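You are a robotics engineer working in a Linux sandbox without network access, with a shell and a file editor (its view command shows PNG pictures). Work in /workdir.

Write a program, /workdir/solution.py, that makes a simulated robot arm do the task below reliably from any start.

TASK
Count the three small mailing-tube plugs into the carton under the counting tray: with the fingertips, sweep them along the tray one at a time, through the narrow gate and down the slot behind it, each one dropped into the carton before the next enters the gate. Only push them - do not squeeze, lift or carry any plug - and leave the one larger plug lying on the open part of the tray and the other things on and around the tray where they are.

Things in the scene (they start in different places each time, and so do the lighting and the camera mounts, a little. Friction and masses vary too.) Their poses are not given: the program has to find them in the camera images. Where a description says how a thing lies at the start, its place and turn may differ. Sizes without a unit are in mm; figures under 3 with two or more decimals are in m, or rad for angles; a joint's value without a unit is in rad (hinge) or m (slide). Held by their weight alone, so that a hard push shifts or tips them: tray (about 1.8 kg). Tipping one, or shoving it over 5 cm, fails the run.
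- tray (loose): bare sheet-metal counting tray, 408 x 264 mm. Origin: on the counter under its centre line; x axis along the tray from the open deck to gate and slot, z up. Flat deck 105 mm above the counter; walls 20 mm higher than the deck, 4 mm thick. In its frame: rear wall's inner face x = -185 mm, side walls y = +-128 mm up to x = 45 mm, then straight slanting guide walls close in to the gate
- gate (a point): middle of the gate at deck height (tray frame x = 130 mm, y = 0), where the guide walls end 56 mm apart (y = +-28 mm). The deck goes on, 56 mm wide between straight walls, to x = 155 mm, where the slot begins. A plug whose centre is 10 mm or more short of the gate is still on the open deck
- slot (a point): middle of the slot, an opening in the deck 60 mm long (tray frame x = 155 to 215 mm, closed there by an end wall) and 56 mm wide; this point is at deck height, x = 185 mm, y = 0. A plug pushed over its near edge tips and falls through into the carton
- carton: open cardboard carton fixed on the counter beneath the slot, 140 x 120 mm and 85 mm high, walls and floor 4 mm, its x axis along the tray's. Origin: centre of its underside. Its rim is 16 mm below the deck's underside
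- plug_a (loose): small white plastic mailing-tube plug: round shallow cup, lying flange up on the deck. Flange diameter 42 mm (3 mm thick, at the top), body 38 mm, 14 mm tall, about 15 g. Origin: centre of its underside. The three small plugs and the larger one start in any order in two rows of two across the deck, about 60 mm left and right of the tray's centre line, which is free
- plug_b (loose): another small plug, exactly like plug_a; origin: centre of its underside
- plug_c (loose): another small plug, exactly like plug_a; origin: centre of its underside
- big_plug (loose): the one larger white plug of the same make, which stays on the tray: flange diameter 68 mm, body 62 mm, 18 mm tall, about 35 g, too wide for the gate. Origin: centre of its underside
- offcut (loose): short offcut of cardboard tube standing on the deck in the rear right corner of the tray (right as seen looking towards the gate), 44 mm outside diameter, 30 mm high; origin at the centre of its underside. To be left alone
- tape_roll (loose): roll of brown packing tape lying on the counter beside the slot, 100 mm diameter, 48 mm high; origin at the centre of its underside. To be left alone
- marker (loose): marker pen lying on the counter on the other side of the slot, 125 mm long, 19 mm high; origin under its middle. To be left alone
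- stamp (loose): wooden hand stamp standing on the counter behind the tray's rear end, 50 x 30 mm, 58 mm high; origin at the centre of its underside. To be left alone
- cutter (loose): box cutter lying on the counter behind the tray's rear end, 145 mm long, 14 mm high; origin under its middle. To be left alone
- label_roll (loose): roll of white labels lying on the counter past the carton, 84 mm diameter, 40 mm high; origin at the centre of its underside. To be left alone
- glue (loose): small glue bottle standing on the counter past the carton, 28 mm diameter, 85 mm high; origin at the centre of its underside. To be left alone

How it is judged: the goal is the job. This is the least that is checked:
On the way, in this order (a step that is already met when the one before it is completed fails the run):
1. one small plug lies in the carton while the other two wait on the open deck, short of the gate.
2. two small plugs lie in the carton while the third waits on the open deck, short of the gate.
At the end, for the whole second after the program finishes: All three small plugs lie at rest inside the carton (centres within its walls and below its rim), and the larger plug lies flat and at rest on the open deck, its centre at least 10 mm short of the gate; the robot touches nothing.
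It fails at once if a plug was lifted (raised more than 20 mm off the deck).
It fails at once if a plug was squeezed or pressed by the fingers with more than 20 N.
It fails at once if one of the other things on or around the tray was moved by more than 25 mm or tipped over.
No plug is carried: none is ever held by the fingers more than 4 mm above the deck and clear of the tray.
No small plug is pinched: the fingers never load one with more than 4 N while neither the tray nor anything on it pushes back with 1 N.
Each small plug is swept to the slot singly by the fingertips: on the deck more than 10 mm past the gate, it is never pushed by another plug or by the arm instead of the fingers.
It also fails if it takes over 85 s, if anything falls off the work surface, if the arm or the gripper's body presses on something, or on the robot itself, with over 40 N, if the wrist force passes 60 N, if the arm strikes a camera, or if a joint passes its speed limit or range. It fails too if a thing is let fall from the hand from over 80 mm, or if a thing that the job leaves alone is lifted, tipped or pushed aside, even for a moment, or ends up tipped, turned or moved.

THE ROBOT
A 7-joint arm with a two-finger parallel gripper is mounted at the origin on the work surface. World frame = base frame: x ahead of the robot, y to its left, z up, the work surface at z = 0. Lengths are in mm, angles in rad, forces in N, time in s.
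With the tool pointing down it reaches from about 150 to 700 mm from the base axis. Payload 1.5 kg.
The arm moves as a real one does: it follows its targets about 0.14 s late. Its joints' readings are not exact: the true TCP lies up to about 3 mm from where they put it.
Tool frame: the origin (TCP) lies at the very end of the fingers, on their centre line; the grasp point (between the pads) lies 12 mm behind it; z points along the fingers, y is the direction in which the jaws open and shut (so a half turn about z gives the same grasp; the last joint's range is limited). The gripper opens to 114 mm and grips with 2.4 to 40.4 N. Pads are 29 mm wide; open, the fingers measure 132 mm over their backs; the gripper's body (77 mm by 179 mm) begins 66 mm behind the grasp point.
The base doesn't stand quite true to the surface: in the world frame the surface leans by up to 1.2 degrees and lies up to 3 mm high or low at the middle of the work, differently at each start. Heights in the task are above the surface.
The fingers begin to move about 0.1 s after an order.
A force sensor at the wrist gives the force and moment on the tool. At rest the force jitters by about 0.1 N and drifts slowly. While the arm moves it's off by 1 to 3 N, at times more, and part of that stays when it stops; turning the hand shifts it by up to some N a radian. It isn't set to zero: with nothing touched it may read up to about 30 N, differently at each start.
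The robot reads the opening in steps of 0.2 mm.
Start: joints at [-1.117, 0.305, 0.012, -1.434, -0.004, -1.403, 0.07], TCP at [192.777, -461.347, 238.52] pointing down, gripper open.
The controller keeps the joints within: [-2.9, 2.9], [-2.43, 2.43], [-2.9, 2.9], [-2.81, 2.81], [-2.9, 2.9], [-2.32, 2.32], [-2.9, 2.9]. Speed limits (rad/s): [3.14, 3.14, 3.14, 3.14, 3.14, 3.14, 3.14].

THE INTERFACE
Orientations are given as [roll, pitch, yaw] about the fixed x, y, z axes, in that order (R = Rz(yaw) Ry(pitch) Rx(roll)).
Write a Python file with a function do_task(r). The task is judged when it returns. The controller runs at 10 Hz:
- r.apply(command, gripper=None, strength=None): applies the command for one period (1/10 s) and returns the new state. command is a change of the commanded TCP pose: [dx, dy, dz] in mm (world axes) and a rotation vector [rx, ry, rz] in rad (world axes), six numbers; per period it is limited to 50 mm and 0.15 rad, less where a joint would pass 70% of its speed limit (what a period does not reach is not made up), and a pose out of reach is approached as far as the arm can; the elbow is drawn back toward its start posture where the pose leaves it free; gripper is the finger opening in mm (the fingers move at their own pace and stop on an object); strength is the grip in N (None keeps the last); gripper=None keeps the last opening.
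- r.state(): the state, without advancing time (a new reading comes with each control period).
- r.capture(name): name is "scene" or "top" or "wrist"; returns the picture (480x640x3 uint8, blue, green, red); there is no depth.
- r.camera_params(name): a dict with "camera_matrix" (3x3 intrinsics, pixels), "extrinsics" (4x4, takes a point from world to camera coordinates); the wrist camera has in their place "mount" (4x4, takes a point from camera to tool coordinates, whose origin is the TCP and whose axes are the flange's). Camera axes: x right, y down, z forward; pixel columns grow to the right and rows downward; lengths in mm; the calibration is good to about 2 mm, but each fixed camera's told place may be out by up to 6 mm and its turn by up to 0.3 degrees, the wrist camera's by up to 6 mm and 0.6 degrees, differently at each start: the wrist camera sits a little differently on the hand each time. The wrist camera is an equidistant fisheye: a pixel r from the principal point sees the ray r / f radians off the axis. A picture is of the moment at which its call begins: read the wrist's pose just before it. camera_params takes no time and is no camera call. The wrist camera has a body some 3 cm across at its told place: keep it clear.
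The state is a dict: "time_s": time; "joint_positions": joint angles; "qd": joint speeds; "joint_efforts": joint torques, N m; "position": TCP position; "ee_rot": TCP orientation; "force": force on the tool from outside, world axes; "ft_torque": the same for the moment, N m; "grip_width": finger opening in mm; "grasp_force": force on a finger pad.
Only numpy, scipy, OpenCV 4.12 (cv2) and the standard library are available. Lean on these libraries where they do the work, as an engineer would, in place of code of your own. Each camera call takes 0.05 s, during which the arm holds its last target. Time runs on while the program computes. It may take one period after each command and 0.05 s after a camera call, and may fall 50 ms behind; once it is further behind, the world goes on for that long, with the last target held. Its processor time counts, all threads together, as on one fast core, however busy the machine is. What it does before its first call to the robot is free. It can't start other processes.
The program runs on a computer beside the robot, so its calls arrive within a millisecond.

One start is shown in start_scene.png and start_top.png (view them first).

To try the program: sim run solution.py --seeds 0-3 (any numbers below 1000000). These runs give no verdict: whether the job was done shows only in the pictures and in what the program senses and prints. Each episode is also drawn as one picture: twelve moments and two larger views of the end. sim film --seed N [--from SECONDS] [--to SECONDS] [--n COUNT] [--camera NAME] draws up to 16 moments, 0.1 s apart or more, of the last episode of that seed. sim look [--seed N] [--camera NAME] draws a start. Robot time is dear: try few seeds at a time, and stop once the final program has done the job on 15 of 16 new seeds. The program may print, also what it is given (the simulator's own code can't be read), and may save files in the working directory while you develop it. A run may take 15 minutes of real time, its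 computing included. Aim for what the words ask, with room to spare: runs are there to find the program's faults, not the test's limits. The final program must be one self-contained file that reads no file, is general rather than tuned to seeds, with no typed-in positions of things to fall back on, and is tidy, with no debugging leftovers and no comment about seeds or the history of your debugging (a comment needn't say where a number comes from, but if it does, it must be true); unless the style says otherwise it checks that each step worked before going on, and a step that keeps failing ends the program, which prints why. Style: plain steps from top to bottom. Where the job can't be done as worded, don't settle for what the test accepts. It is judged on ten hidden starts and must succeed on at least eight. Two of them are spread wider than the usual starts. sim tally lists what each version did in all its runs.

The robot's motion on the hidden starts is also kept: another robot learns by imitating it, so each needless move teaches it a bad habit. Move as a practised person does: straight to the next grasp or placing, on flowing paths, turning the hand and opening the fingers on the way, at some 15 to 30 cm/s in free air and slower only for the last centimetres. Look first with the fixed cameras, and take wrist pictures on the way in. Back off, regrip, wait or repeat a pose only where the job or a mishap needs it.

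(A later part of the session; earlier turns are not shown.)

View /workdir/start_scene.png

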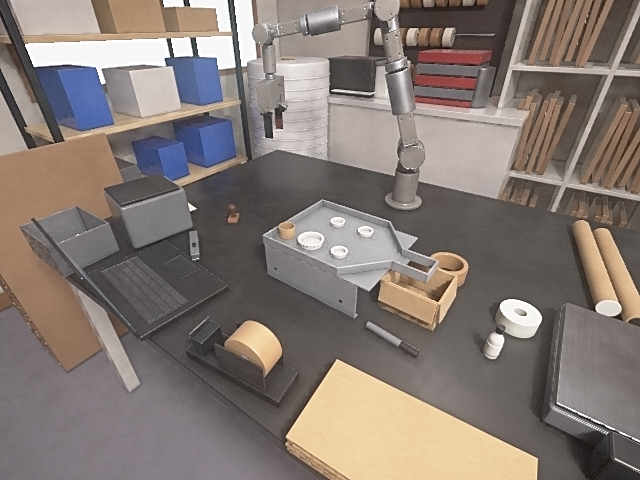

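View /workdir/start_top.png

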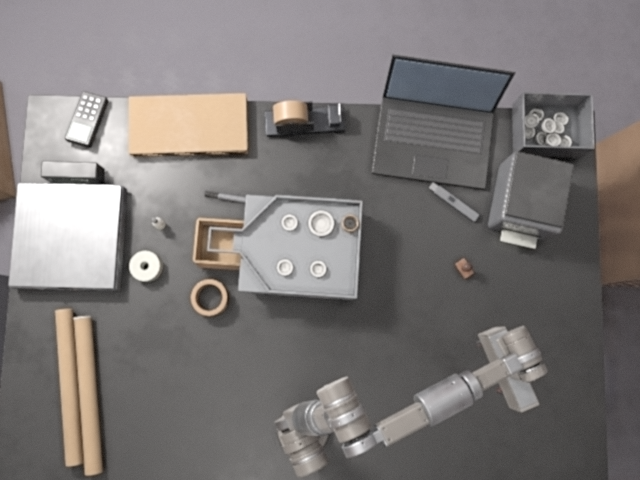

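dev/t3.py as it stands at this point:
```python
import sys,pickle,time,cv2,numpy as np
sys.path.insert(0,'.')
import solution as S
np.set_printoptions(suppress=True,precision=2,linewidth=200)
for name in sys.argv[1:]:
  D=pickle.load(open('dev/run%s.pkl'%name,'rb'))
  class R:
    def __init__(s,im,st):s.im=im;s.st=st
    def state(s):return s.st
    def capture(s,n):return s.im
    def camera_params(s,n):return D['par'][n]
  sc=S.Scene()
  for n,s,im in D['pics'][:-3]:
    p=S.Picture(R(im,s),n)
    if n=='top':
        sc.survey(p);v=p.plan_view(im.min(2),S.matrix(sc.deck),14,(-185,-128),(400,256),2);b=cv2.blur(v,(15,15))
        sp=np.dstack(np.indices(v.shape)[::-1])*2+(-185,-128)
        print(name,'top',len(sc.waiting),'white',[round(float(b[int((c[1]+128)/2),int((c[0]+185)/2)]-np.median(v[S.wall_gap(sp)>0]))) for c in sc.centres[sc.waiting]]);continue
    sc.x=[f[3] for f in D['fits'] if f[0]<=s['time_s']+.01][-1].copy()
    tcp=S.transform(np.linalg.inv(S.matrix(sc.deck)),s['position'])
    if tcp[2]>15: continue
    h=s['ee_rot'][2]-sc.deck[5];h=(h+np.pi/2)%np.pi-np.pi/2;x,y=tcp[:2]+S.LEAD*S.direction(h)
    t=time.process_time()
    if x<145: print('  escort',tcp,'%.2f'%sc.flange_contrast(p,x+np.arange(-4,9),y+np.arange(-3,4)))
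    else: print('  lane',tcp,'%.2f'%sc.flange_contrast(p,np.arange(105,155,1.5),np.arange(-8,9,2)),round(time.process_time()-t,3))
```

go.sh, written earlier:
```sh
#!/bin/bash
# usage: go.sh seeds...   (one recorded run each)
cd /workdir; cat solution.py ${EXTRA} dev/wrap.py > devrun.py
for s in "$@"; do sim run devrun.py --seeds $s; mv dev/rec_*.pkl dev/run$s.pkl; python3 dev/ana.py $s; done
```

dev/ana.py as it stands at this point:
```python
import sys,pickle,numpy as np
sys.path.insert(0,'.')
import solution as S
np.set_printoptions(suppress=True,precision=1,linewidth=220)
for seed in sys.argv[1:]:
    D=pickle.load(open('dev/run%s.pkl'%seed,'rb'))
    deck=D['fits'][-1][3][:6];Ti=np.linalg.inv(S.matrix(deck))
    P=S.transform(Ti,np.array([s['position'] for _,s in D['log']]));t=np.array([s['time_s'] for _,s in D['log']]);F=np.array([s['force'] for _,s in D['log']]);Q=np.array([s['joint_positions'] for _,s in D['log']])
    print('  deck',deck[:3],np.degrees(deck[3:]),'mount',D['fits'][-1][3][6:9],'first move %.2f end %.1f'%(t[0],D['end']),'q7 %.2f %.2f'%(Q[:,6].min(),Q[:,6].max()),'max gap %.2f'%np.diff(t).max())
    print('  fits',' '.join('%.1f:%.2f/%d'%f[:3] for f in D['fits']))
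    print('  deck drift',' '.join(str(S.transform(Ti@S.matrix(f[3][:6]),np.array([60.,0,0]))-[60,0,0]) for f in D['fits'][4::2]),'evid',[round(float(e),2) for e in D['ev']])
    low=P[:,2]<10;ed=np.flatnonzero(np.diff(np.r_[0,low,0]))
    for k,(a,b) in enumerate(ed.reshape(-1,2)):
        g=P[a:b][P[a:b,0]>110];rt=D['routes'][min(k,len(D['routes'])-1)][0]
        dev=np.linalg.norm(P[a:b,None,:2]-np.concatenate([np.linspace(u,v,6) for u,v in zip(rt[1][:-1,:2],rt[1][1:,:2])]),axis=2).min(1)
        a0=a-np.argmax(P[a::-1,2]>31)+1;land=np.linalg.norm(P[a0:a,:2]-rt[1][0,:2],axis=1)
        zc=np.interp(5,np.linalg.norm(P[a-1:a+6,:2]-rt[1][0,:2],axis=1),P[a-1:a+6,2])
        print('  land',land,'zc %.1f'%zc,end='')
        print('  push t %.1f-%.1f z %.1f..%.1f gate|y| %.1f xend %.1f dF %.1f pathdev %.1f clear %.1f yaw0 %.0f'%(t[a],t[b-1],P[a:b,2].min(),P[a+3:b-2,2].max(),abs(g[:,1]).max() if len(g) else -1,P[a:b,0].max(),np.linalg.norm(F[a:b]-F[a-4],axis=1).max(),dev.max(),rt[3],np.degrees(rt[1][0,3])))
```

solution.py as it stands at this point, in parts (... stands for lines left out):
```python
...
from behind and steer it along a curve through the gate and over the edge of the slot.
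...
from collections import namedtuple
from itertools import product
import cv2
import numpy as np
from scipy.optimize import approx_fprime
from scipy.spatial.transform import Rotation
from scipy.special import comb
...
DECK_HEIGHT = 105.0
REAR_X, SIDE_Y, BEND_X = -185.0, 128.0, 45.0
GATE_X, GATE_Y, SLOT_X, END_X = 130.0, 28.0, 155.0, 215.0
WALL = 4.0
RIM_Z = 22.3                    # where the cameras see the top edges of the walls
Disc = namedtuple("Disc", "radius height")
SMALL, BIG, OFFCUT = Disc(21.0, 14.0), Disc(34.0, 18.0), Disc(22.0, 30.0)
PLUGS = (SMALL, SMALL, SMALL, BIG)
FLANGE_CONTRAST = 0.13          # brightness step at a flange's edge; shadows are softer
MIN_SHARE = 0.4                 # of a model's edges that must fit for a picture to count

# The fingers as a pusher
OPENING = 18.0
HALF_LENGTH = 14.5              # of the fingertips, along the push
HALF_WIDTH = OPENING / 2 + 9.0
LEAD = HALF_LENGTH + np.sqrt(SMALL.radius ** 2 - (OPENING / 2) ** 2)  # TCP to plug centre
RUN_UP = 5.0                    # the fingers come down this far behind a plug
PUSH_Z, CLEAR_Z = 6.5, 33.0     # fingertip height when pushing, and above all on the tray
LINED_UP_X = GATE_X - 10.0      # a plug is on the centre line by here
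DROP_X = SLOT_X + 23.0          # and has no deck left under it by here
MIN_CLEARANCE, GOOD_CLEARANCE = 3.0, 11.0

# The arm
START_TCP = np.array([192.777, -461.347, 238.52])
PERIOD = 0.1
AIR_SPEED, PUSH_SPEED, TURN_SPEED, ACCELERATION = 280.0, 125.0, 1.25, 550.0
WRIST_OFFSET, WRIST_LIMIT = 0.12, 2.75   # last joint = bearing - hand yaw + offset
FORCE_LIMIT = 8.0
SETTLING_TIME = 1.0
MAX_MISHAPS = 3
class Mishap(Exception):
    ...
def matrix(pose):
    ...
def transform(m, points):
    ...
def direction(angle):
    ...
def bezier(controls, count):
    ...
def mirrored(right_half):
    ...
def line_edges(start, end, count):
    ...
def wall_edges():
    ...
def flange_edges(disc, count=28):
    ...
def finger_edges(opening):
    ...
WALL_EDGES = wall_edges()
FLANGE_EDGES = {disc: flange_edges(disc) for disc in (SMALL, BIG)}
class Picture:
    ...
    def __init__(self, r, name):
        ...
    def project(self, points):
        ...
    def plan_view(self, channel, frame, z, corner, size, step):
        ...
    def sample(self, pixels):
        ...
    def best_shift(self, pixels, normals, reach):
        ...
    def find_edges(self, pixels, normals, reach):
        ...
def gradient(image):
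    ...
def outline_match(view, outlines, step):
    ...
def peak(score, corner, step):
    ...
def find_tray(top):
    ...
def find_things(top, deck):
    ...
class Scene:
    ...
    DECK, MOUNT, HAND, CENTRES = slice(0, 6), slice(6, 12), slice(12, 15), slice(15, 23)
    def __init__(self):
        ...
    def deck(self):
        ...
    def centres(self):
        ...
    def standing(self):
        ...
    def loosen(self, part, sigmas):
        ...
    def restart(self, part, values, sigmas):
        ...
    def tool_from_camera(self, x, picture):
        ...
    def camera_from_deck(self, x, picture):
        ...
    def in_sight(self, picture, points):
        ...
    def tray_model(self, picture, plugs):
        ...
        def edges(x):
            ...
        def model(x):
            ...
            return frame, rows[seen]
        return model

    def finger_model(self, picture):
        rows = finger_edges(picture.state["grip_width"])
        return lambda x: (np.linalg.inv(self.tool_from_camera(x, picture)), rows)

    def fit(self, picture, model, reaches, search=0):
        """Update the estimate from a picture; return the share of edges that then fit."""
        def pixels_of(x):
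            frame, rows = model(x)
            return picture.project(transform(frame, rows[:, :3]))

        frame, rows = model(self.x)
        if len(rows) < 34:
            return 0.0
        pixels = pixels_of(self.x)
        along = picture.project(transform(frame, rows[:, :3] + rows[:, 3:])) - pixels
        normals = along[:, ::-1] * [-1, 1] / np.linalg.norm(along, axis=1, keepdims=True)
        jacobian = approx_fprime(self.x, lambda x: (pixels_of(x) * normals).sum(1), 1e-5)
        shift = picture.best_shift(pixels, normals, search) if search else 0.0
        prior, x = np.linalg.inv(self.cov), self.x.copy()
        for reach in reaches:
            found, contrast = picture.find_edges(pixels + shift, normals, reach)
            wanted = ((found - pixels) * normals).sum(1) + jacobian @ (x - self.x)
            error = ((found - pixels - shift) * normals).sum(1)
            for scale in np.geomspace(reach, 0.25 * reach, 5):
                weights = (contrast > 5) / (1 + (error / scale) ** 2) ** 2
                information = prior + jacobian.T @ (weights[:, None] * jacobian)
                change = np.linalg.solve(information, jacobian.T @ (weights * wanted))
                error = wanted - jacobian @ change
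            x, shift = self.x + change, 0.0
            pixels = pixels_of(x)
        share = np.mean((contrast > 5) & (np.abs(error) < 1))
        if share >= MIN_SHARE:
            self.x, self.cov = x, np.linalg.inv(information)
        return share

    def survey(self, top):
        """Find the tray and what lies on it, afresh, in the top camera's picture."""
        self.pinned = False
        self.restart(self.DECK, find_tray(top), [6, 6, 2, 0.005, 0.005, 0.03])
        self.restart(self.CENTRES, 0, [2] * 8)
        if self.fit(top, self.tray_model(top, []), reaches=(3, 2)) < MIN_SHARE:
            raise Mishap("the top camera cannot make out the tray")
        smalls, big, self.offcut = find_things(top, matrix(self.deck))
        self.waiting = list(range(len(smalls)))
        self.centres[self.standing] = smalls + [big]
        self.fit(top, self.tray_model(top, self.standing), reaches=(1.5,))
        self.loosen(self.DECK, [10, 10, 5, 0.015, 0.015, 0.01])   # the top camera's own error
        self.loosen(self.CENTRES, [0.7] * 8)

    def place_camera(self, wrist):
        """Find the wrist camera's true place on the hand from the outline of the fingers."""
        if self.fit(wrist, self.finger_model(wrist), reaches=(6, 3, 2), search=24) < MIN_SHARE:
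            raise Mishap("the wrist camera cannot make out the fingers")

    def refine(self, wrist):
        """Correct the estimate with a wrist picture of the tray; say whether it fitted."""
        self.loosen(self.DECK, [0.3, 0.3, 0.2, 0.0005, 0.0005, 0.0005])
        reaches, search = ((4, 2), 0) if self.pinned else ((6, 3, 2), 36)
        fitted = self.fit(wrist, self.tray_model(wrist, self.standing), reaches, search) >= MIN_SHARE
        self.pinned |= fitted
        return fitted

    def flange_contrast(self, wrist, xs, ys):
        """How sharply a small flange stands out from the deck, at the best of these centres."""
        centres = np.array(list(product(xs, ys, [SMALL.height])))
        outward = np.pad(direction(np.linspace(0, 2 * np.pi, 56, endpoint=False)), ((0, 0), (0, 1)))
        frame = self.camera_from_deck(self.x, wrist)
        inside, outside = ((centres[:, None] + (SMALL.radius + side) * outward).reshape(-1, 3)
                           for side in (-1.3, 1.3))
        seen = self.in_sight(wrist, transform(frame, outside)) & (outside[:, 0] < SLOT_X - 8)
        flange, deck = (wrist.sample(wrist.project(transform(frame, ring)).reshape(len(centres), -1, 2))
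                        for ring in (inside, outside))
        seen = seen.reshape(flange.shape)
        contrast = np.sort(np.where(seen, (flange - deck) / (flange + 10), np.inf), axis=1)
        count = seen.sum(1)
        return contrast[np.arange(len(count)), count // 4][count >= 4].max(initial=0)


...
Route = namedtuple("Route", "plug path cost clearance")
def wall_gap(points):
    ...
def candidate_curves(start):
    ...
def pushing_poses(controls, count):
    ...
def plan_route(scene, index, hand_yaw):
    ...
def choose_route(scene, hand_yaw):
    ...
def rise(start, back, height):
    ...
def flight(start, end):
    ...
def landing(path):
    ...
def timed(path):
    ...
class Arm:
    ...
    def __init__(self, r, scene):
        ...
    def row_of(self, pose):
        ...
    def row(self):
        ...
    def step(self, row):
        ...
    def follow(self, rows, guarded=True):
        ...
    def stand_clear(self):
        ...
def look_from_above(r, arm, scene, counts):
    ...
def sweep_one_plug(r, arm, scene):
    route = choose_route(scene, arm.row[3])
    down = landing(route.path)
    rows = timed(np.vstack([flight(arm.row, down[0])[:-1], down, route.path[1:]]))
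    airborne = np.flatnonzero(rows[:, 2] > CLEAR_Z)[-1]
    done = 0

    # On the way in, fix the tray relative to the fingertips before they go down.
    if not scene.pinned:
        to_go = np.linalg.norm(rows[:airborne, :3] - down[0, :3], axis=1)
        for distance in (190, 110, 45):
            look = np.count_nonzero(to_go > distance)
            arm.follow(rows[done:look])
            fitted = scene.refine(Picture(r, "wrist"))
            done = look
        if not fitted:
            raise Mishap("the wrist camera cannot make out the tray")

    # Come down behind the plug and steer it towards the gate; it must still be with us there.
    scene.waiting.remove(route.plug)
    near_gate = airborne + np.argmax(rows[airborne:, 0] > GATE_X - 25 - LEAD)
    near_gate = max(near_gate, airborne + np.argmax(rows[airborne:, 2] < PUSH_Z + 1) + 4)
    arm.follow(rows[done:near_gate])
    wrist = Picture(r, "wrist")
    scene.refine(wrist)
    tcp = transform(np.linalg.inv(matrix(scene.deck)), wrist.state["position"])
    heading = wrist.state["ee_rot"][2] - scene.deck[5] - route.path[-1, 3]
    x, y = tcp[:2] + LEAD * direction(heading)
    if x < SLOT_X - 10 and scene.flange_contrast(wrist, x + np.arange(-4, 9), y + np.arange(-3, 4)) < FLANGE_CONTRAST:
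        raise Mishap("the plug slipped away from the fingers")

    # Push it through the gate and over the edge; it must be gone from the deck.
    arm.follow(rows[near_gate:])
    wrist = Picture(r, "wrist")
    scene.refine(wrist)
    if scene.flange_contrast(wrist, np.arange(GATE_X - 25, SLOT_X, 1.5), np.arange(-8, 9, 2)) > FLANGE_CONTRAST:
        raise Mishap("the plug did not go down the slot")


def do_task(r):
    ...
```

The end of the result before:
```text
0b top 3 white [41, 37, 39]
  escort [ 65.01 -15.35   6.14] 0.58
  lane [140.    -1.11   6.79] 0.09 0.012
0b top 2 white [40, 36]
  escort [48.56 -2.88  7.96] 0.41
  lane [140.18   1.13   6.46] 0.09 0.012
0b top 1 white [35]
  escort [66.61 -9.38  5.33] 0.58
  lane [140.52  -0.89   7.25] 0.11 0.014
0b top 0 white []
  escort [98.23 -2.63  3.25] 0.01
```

```bash
cd /workdir; python3 - <<'E'
exec(open('dev/edit.py').read())
between("FLANGE_CONTRAST = 0.13","MIN_SHARE = 0.4 ","NO_FLANGE, SURE_FLANGE = 0.12, 0.25   # relative brightness step at a flange's edge\n")
rep("< FLANGE_CONTRAST","< NO_FLANGE");rep("> FLANGE_CONTRAST","> SURE_FLANGE")
save()
a=open('dev/ana.py').read()
a=a.replace("D['fits'][4::2]","D['fits'][3:]").replace("P[a+3:b-2,2].max()","P[a+3:max(b-2,a+4),2].max()").replace("low=P[:,2]<10","low=P[:,2]<11.5")
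open('dev/ana.py','w').write(a)
E
dev/go.sh 1 4 3; python3 dev/t3.py 1 4 3
```

```text
seed 1: ran (18.06 s, 0.26 s of it while the program computed)
  peaks (forces smoothed over 0.04 s; joint_speed as a share of its limit): {'wrist_N': 2.57, 'joint_speed': 0.43}
  printed:
    Three small plugs swept into the carton.
seed 1 drawn, picture: /workdir/pics/film_9_1.png
1 run
  deck [502.1 -54.1 105.3] [  0.9  -0.1 104.6] mount [ 2.   3.  -1.4] first move 0.46 end 16.6 q7 0.07 2.02 max gap 0.15
  fits 0.1:1.00/66 0.0:0.66/264 0.0:0.69/376 1.6:1.00/88 1.9:0.81/139 2.3:0.78/171 4.1:0.70/111 5.1:0.61/96 8.9:0.73/119 9.8:0.65/98 13.9:0.80/105 14.8:0.67/98
  deck drift [ 0.7 -4.4 -2.9] [ 0.5 -2.4 -1.6] [ 0.3 -1.4 -1.2] [ 0.3 -0.7 -0.4] [ 0.1 -0.2 -0.3] [ 0.1 -0.4 -0.2] [ 0.  -0.1 -0.1] [ 0.  -0.2 -0. ] [0. 0. 0.] evid [0.6, 0.06, 0.58, 0.12, 0.57, 0.11]
  land [5.  3.8] zc 7.3  push t 3.0-5.3 z 4.3..5.8 gate|y| 2.8 xend 145.9 dF 2.0 pathdev 3.0 clear 12.0 yaw0 -210
  land [1.7] zc 6.4  push t 7.2-10.0 z 3.2..7.5 gate|y| 1.1 xend 145.4 dF 1.4 pathdev 2.2 clear 12.0 yaw0 -186
  land [3.8 1.8] zc 7.2  push t 12.0-15.0 z 2.6..6.5 gate|y| 1.0 xend 144.1 dF 1.8 pathdev 3.4 clear 9.6 yaw0 -126
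seed 4: ran (19.26 s, 0.26 s of it while the program computed)
  peaks (forces smoothed over 0.04 s; joint_speed as a share of its limit): {'wrist_N': 1.99, 'joint_speed': 0.51}
  printed:
    Three small plugs swept into the carton.
seed 4 drawn, picture: /workdir/pics/film_10_4.png
1 run
  deck [540.4 116.1 106. ] [ 0.6  0.3 76.6] mount [-1.5 -1.  -6.6] first move 0.46 end 17.8 q7 -2.43 0.22 max gap 0.15
  fits 0.1:1.00/66 0.0:0.60/264 0.0:0.71/376 2.3:0.97/209 2.7:0.87/206 3.0:0.95/224 5.0:0.63/101 5.9:0.40/52 9.7:0.51/101 10.6:0.51/55 15.1:0.47/97 16.0:0.45/53
  deck drift [-0.3 -1.7  1.5] [-0.1  0.2 -0.7] [-0.2  0.4 -1. ] [-0.4  0.4 -0.6] [-0.3  0.4 -0.4] [-0.3  0.3 -0.4] [-0.1  0.2 -0.1] [-0.1  0.2 -0.1] [0. 0. 0.] evid [0.37, 0.14, 0.36, 0.15, 0.34, 0.21]
  land [2.  1.7] zc 5.4  push t 3.8-6.2 z 4.1..5.6 gate|y| 3.1 xend 147.7 dF 2.6 pathdev 4.4 clear 12.0 yaw0 -54
  land [0.7 2. ] zc 7.2  push t 8.0-10.9 z 4.6..5.8 gate|y| 2.9 xend 145.7 dF 2.3 pathdev 2.9 clear 12.0 yaw0 -6
  land [4.2 2.2] zc 5.7  push t 12.9-16.3 z 2.5..6.4 gate|y| 1.6 xend 144.7 dF 1.6 pathdev 3.7 clear 12.0 yaw0 72
seed 3: ran (18.53 s, 0.33 s of it while the program computed)
  peaks (forces smoothed over 0.04 s; joint_speed as a share of its limit): {'wrist_N': 2.5, 'joint_speed': 0.31}
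  printed:
    Three small plugs swept into the carton.
seed 3 drawn, picture: /workdir/pics/film_11_3.png
1 run
  deck [556.9  76.7 102.7] [-1.  -0.3 92.8] mount [-0.5 -1.4  1.2] first move 0.53 end 17.1 q7 0.07 2.47 max gap 0.15
  fits 0.1:0.86/66 0.0:0.47/264 0.0:0.62/376 2.4:0.96/138 2.8:0.82/170 3.1:0.84/193 5.1:0.81/104 6.0:0.77/92 9.2:0.78/87 10.1:0.73/82 14.4:0.78/83 15.2:0.73/81
  deck drift [ 1.2 -1.4 -0.8] [ 1.9 -0.1 -1. ] [ 1.3 -0.3 -0. ] [ 0.7  0.  -0.2] [ 0.3  0.1 -0.3] [ 0.2 -0.1 -0.2] [ 0.1  0.1 -0.1] [ 0.2 -0.  -0. ] [0. 0. 0.] evid [0.55, 0.06, 0.65, 0.07, 0.58, 0.07]
  land [2.  1.2] zc 5.7  push t 4.0-6.4 z 2.6..8.5 gate|y| 1.4 xend 146.6 dF 2.2 pathdev 4.2 clear 12.0 yaw0 -150
  land [0.7 0.6] zc 6.9  push t 8.1-10.5 z 5.3..6.3 gate|y| 1.3 xend 147.2 dF 2.1 pathdev 2.8 clear 10.6 yaw0 -228
  land [1.1] zc 6.4  push t 12.3-15.6 z 1.5..8.7 gate|y| 1.5 xend 145.2 dF 2.3 pathdev 3.4 clear 9.3 yaw0 -198
1 top 3 white [22, 24, 26]
  escort [59.76 15.91  5.21] 0.60
  lane [143.37  -1.99   6.09] 0.06 0.021
  escort [49.64  8.32  5.8 ] 0.58
  lane [139.41  -0.42   6.65] 0.12 0.02
  escort [41.49  1.22  5.56] 0.57
  lane [139.39  -0.32   6.47] 0.11 0.021
4 top 3 white [33, 45, 55]
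  escort [61.66 11.65  4.78] 0.37
  lane [142.09   0.98   6.03] 0.14 0.011
  escort [49.13 10.6   5.24] 0.36
  lane [141.1    1.17   5.91] 0.15 0.011
  escort [45.86  6.68  6.06] 0.34
  lane [141.54   1.08   6.12] 0.21 0.012
3 top 3 white [30, 27, 26]
  escort [ 65.05 -14.6    6.95] 0.55
  lane [141.2    0.2    7.04] 0.06 0.01
  escort [62.85 15.55  6.22] 0.65
  lane [141.46   0.03   6.35] 0.07 0.012
  escort [52.31 -8.11  6.41] 0.58
  lane [139.94   0.41   6.81] 0.07 0.012
```

```bash
cd /workdir; cat > dev/ov.py <<'E'
import sys,pickle,time,cv2,numpy as np
sys.path.insert(0,'.')
import solution as S
ims=[]
for arg in sys.argv[1:]:
  name,ks=arg.split(':');D=pickle.load(open('dev/run%s.pkl'%name,'rb'))
  class R:
    def __init__(s,im,st):s.im=im;s.st=st
    def state(s):return s.st
    def capture(s,n):return s.im
    def camera_params(s,n):return D['par'][n]
  for k in ks.split(','):
    n,s,im=D['pics'][int(k)];p=S.Picture(R(im,s),n);sc=S.Scene()
    sc.x=([f[3] for f in D['fits'] if f[0]<=s['time_s']+.01][-1] if n!='top' else D['fits'][2][3]).copy()
    fr,rows=(sc.tray_model(p,[3]) if k!='1' else sc.finger_model(p))(sc.x);px=p.project(S.transform(fr,rows[:,:3]));al=p.project(S.transform(fr,rows[:,:3]+rows[:,3:]))-px;nm=al[:,::-1]*[-1,1]/np.linalg.norm(al,axis=1,keepdims=True)
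    f,c=p.find_edges(px,nm,2);e=np.abs(((f-px)*nm).sum(1))
    z,o=(1.5,np.array([0,0])) if n!='top' else (4,np.int32(px.mean(0))-[120,90])
    v=cv2.resize(im[o[1]:o[1]+int(720/z),o[0]:o[0]+int(960/z)],None,fx=z,fy=z,interpolation=cv2.INTER_CUBIC)
    for q,cc,ee in zip(px,c,e): cv2.circle(v,np.int32((q-o+.5)*z),2,(255,0,0) if cc<=5 else (0,255,0) if ee<1 else (0,0,255),-1)
    ims.append(v)
if len(ims)%2: ims.append(0*ims[0])
cv2.imwrite('a.png',np.vstack([np.hstack(ims[i:i+2]) for i in range(0,len(ims),2)]))
E
python3 dev/ov.py 4:9,10 3:0,1 1:2,6
```

View /workdir/a.png

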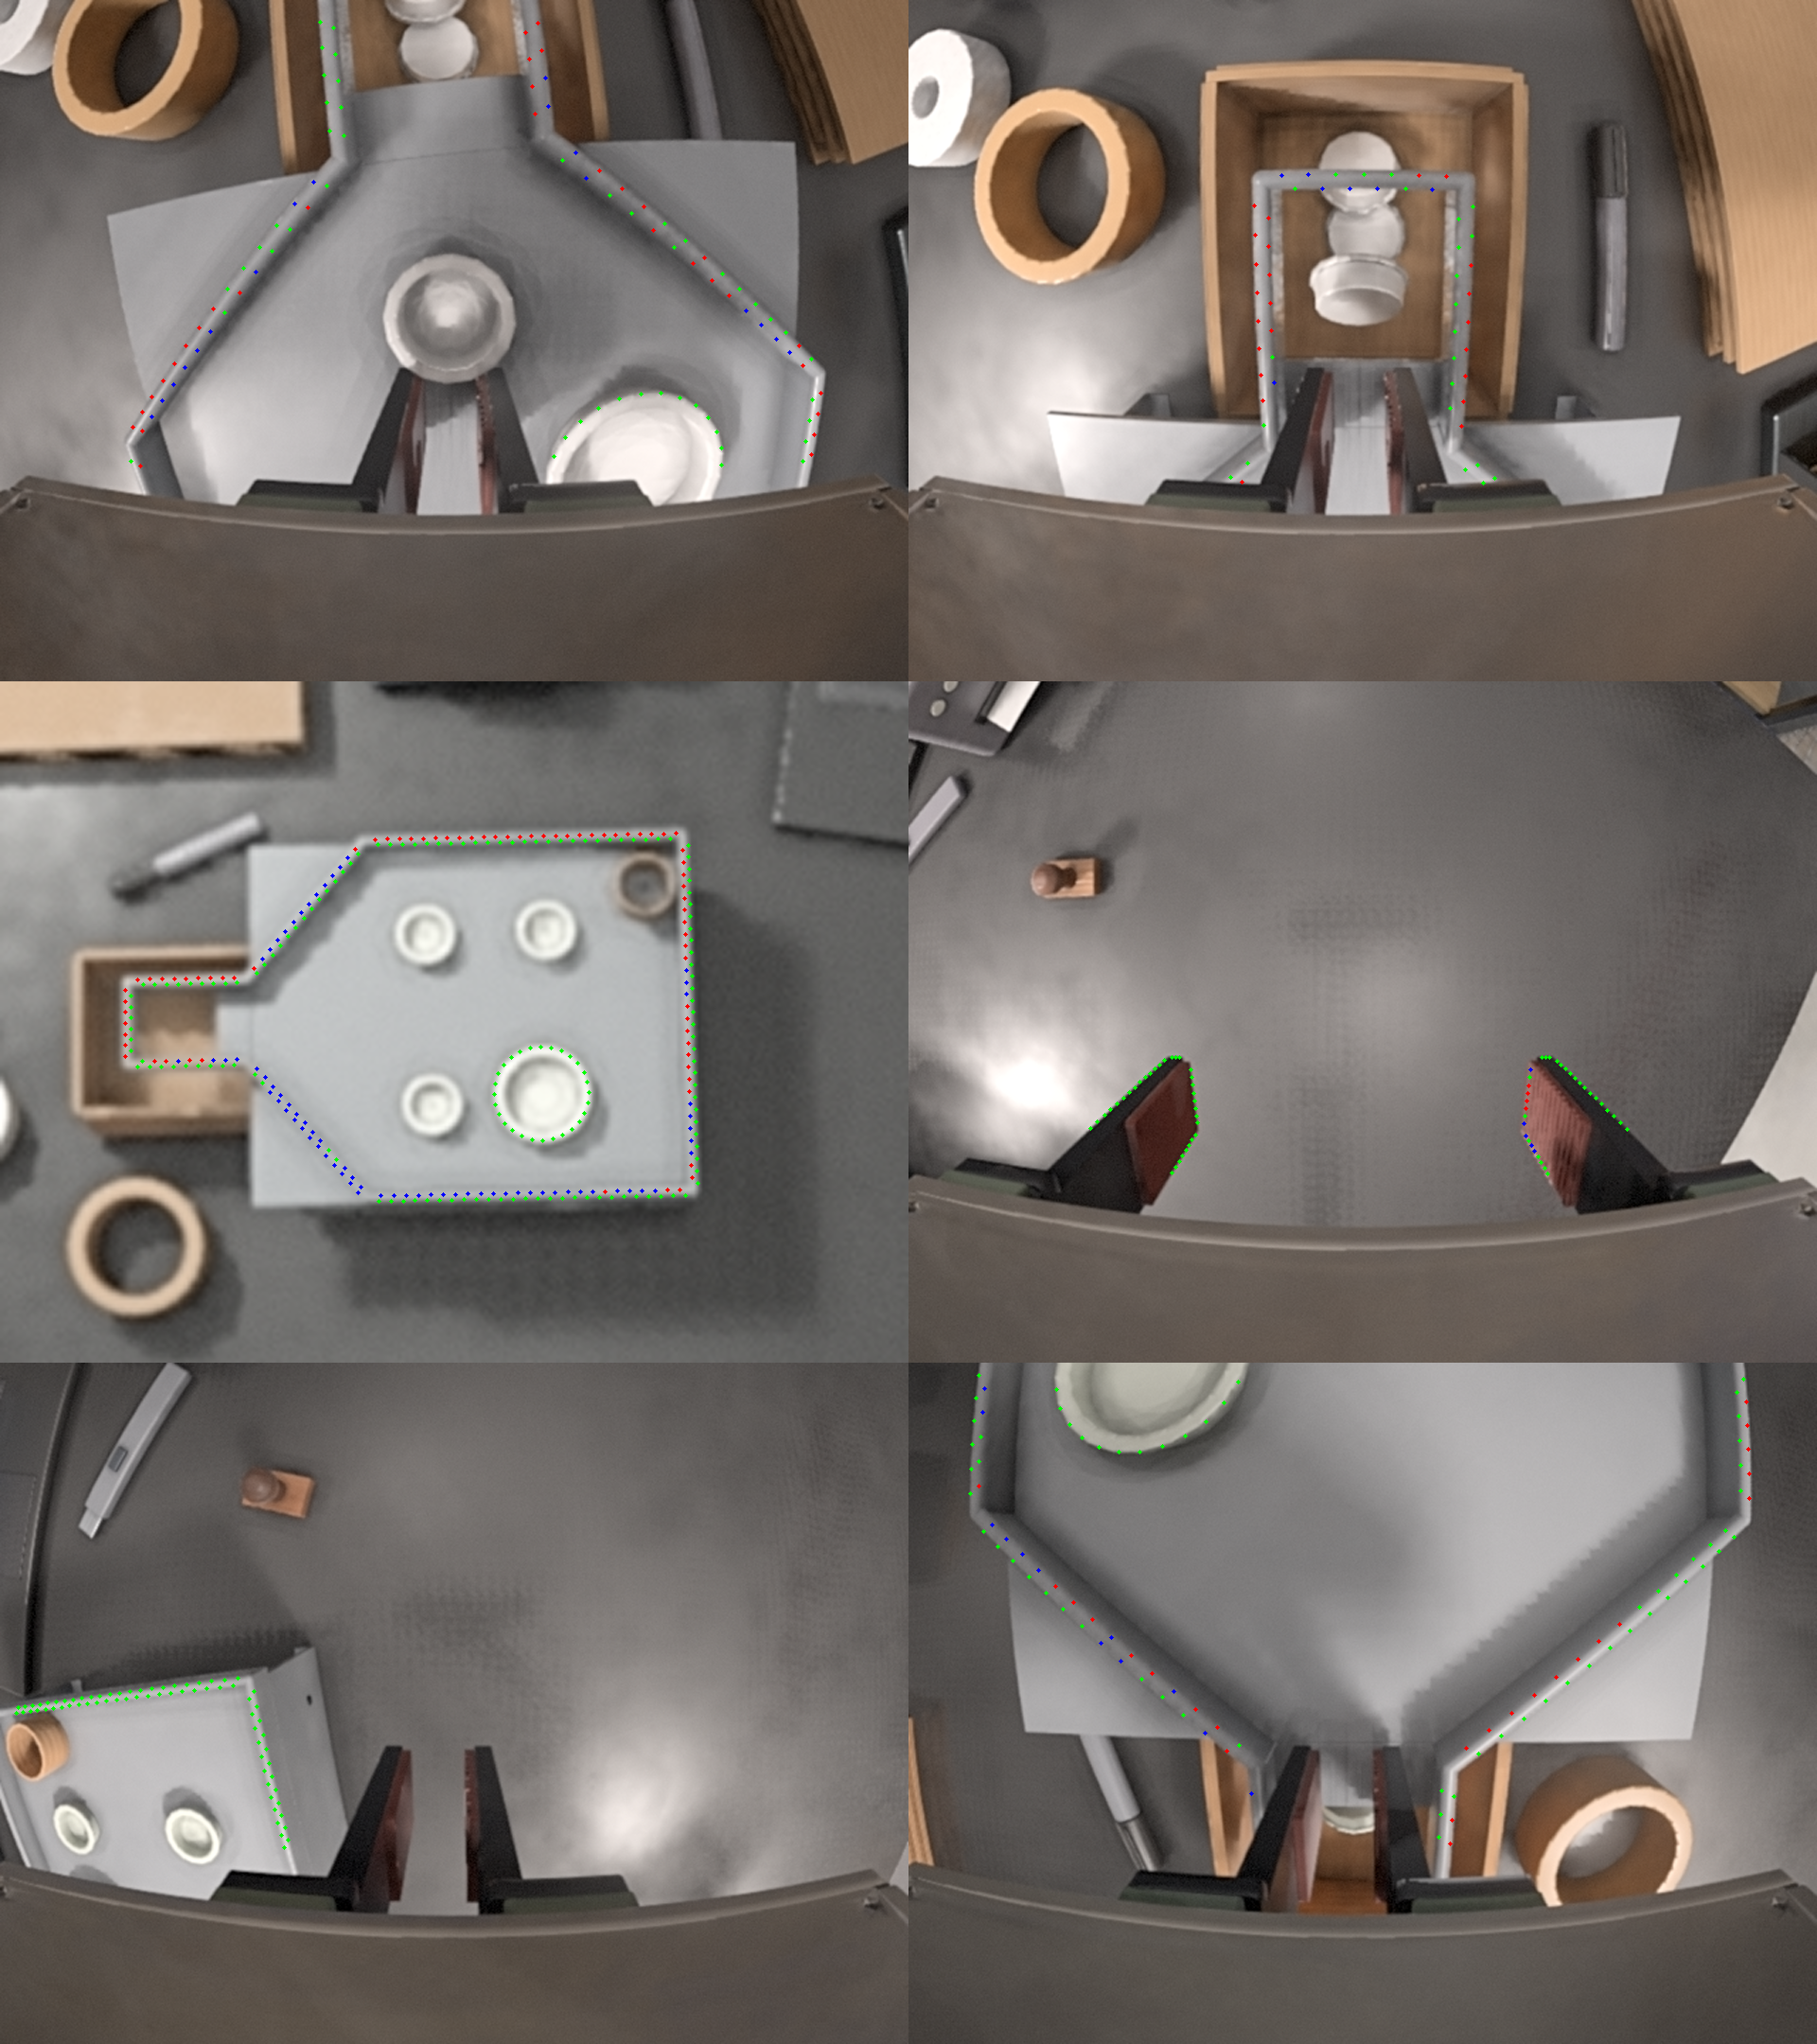

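```bash
cd /workdir; python3 - <<'E'
exec(open('dev/edit.py').read())
between("MIN_SHARE = 0.4 ","\n# The fingers as","")
rep('''    def fit(self, picture, model, reaches, search=0):
        """Update the estimate from a picture; return the share of edges that then fit."""''','''    def fit(self, picture, model, reaches, search=0, tolerance=0.5):
        """Update the estimate from a picture, provided that half the model's edges then fit.

        After a search for the whole model, each edge is sought within each reach in turn.
        search, reaches and tolerance are in pixels.
        """''')
rep("            return 0.0\n","            return False\n")
rep("np.geomspace(reach, 0.25 * reach, 5)","np.geomspace(reach, tolerance, 5)")
between("        share = np.mean(","    def survey",'''        self.share = np.mean((contrast > 5) & (np.abs(error) < 2 * tolerance))
        fits = self.share >= 0.5
        if fits:
            self.x, self.cov = x, np.linalg.inv(information)
        return fits

''')
rep("if self.fit(top, self.tray_model(top, []), reaches=(3, 2)) < MIN_SHARE:","if not self.fit(top, self.tray_model(top, []), reaches=(4, 3), tolerance=1.5):")
rep("self.standing), reaches=(1.5,))","self.standing), reaches=(2,), tolerance=1.5)")
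rep("if self.fit(wrist, self.finger_model(wrist), reaches=(6, 3, 2), search=24) < MIN_SHARE:","if not self.fit(wrist, self.finger_model(wrist), reaches=(6, 3, 2), search=24):")
rep("reaches, search) >= MIN_SHARE","reaches, search)")
rep("""        seen = self.in_sight(wrist, transform(frame, outside)) & (outside[:, 0] < SLOT_X - 8)
""","""        over_deck = (wall_gap(outside) > 10) & (outside[:, 0] < SLOT_X - 8)
        seen = over_deck & self.in_sight(wrist, transform(frame, outside))
""")
rep("""    wrist = Picture(r, "wrist")
    scene.refine(wrist)
    if scene.flange""","""    wrist = Picture(r, "wrist")
    if scene.flange""")
rep("PUSH_Z, CLEAR_Z = 6.5","PUSH_Z, CLEAR_Z = 6.8")
save()
E
cat > dev/t4.py <<'E'
import sys,pickle,time,cv2,numpy as np
sys.path.insert(0,'.')
import solution as S
np.set_printoptions(suppress=True,precision=1,linewidth=200)
for name in sys.argv[1:]:
  D=pickle.load(open('dev/run%s.pkl'%name,'rb'))
  class R:
    def __init__(s,im,st):s.im=im;s.st=st
    def state(s):return s.st
    def capture(s,n):return s.im
    def camera_params(s,n):return D['par'][n]
  sc=S.Scene();n,s,im=D['pics'][0];sc.survey(S.Picture(R(im,s),n))
  fin=[f[3] for f in D['fits'] if f[0]<7][-1][15:].reshape(-1,2)
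  print(name,round(sc.share,2),np.ravel([c-fin[np.linalg.norm(fin-c,axis=1).argmin()] for c in sc.centres]),'old',D['fits'][2][3][15:]-fin.ravel())
E
python3 dev/t4.py 0b 1 3 4; python3 dev/t3.py 0b 1 3 4 | grep lane
cat >> dev/ana.py <<'E'
    # least clearance of the measured fingers from things they should not touch
    Y=np.unwrap([s['ee_rot'][2] for _,s in D['log']])-deck[5];tt=np.arange(t[0],t[-1],.02)
    Pi=np.c_[[np.interp(tt,t,P[:,k]) for k in range(3)]].T;Yi=np.interp(tt,t,Y);cen=D['fits'][-1][3][15:].reshape(-1,2);off=D['routes'][0][2]
    a_,l_=S.direction(Yi),S.direction(Yi+np.pi/2)
    def gap(c,r,h):
        d=c-Pi[:,:2];g=np.hypot((abs((d*a_).sum(1))-14.5).clip(0),(abs((d*l_).sum(1))-S.HALF_WIDTH).clip(0))-r
        return np.where(Pi[:,2]>h,np.hypot(g.clip(0),Pi[:,2]-h),g)
    wl=np.min([S.wall_gap(Pi[:,:2]+u*14.5*a_+v*S.HALF_WIDTH*l_) for u in(1,-1) for v in(1,-1)],0)[Pi[:,2]<23].min()
    out=[]
    for k,(a,b) in enumerate(ed.reshape(-1,2)[:3]):
        m=(tt<t[a]+.1)&((Pi[:,2]>12)|(tt<t[a]-.5));out.append(gap(cen[D['routes'][k][0][0]],21,14)[m].min())
    print('  CLEAR big %.1f offcut %.1f wall %.1f small-before-landing'%(gap(cen[3],34,18).min(),gap(off,22,30).min(),wl),np.array(out))
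E
python3 dev/ana.py 1 3 4 | grep CLEAR
```

```text
0b 0.93 [ 0.2 -0.6 -0.4 -1.1 -0.2 -0.2  0.3 -0.8] old [ 0.1 -0.1  0.   0.2  0.   0.3  0.5 -0.2]
1 0.96 [ 0.3 -0.8 -0.8 -0.6  0.  -0.6 -0.1 -0.4] old [ 2.1 -0.2  1.1  0.1  0.4  0.   1.3  0.4]
3 0.82 [ 1.  -1.2  0.3 -0.7  0.8 -1.2  0.3 -0.8] old [ 1.5 -2.2  2.4 -2.9  1.7 -0.9  1.8 -1.5]
4 0.96 [ 0.1  0.1  0.2 -0.4 -0.3 -0.   0.   0.1] old [ 0.4  1.9  0.2  0.7 -0.2  0.6  0.2  1.7]
  lane [140.    -1.11   6.79] 0.09 0.012
  lane [140.18   1.13   6.46] 0.09 0.013
  lane [140.52  -0.89   7.25] 0.11 0.015
  lane [143.37  -1.99   6.09] 0.06 0.011
  lane [139.41  -0.42   6.65] 0.12 0.01
  lane [139.39  -0.32   6.47] 0.11 0.011
  lane [141.2    0.2    7.04] 0.06 0.012
  lane [141.46   0.03   6.35] 0.07 0.011
  lane [139.94   0.41   6.81] 0.07 0.011
  lane [142.09   0.98   6.03] 0.14 0.024
  lane [141.1    1.17   5.91] 0.15 0.023
  lane [141.54   1.08   6.12] 0.21 0.022
  CLEAR big 14.4 offcut 6.7 wall 6.4 small-before-landing [-0.6  2.3  3. ]
  CLEAR big 10.1 offcut 7.8 wall 8.1 small-before-landing [3.1 2.5 2.3]
  CLEAR big 16.6 offcut 10.6 wall 6.9 small-before-landing [3.1 0.5 3.6]
```

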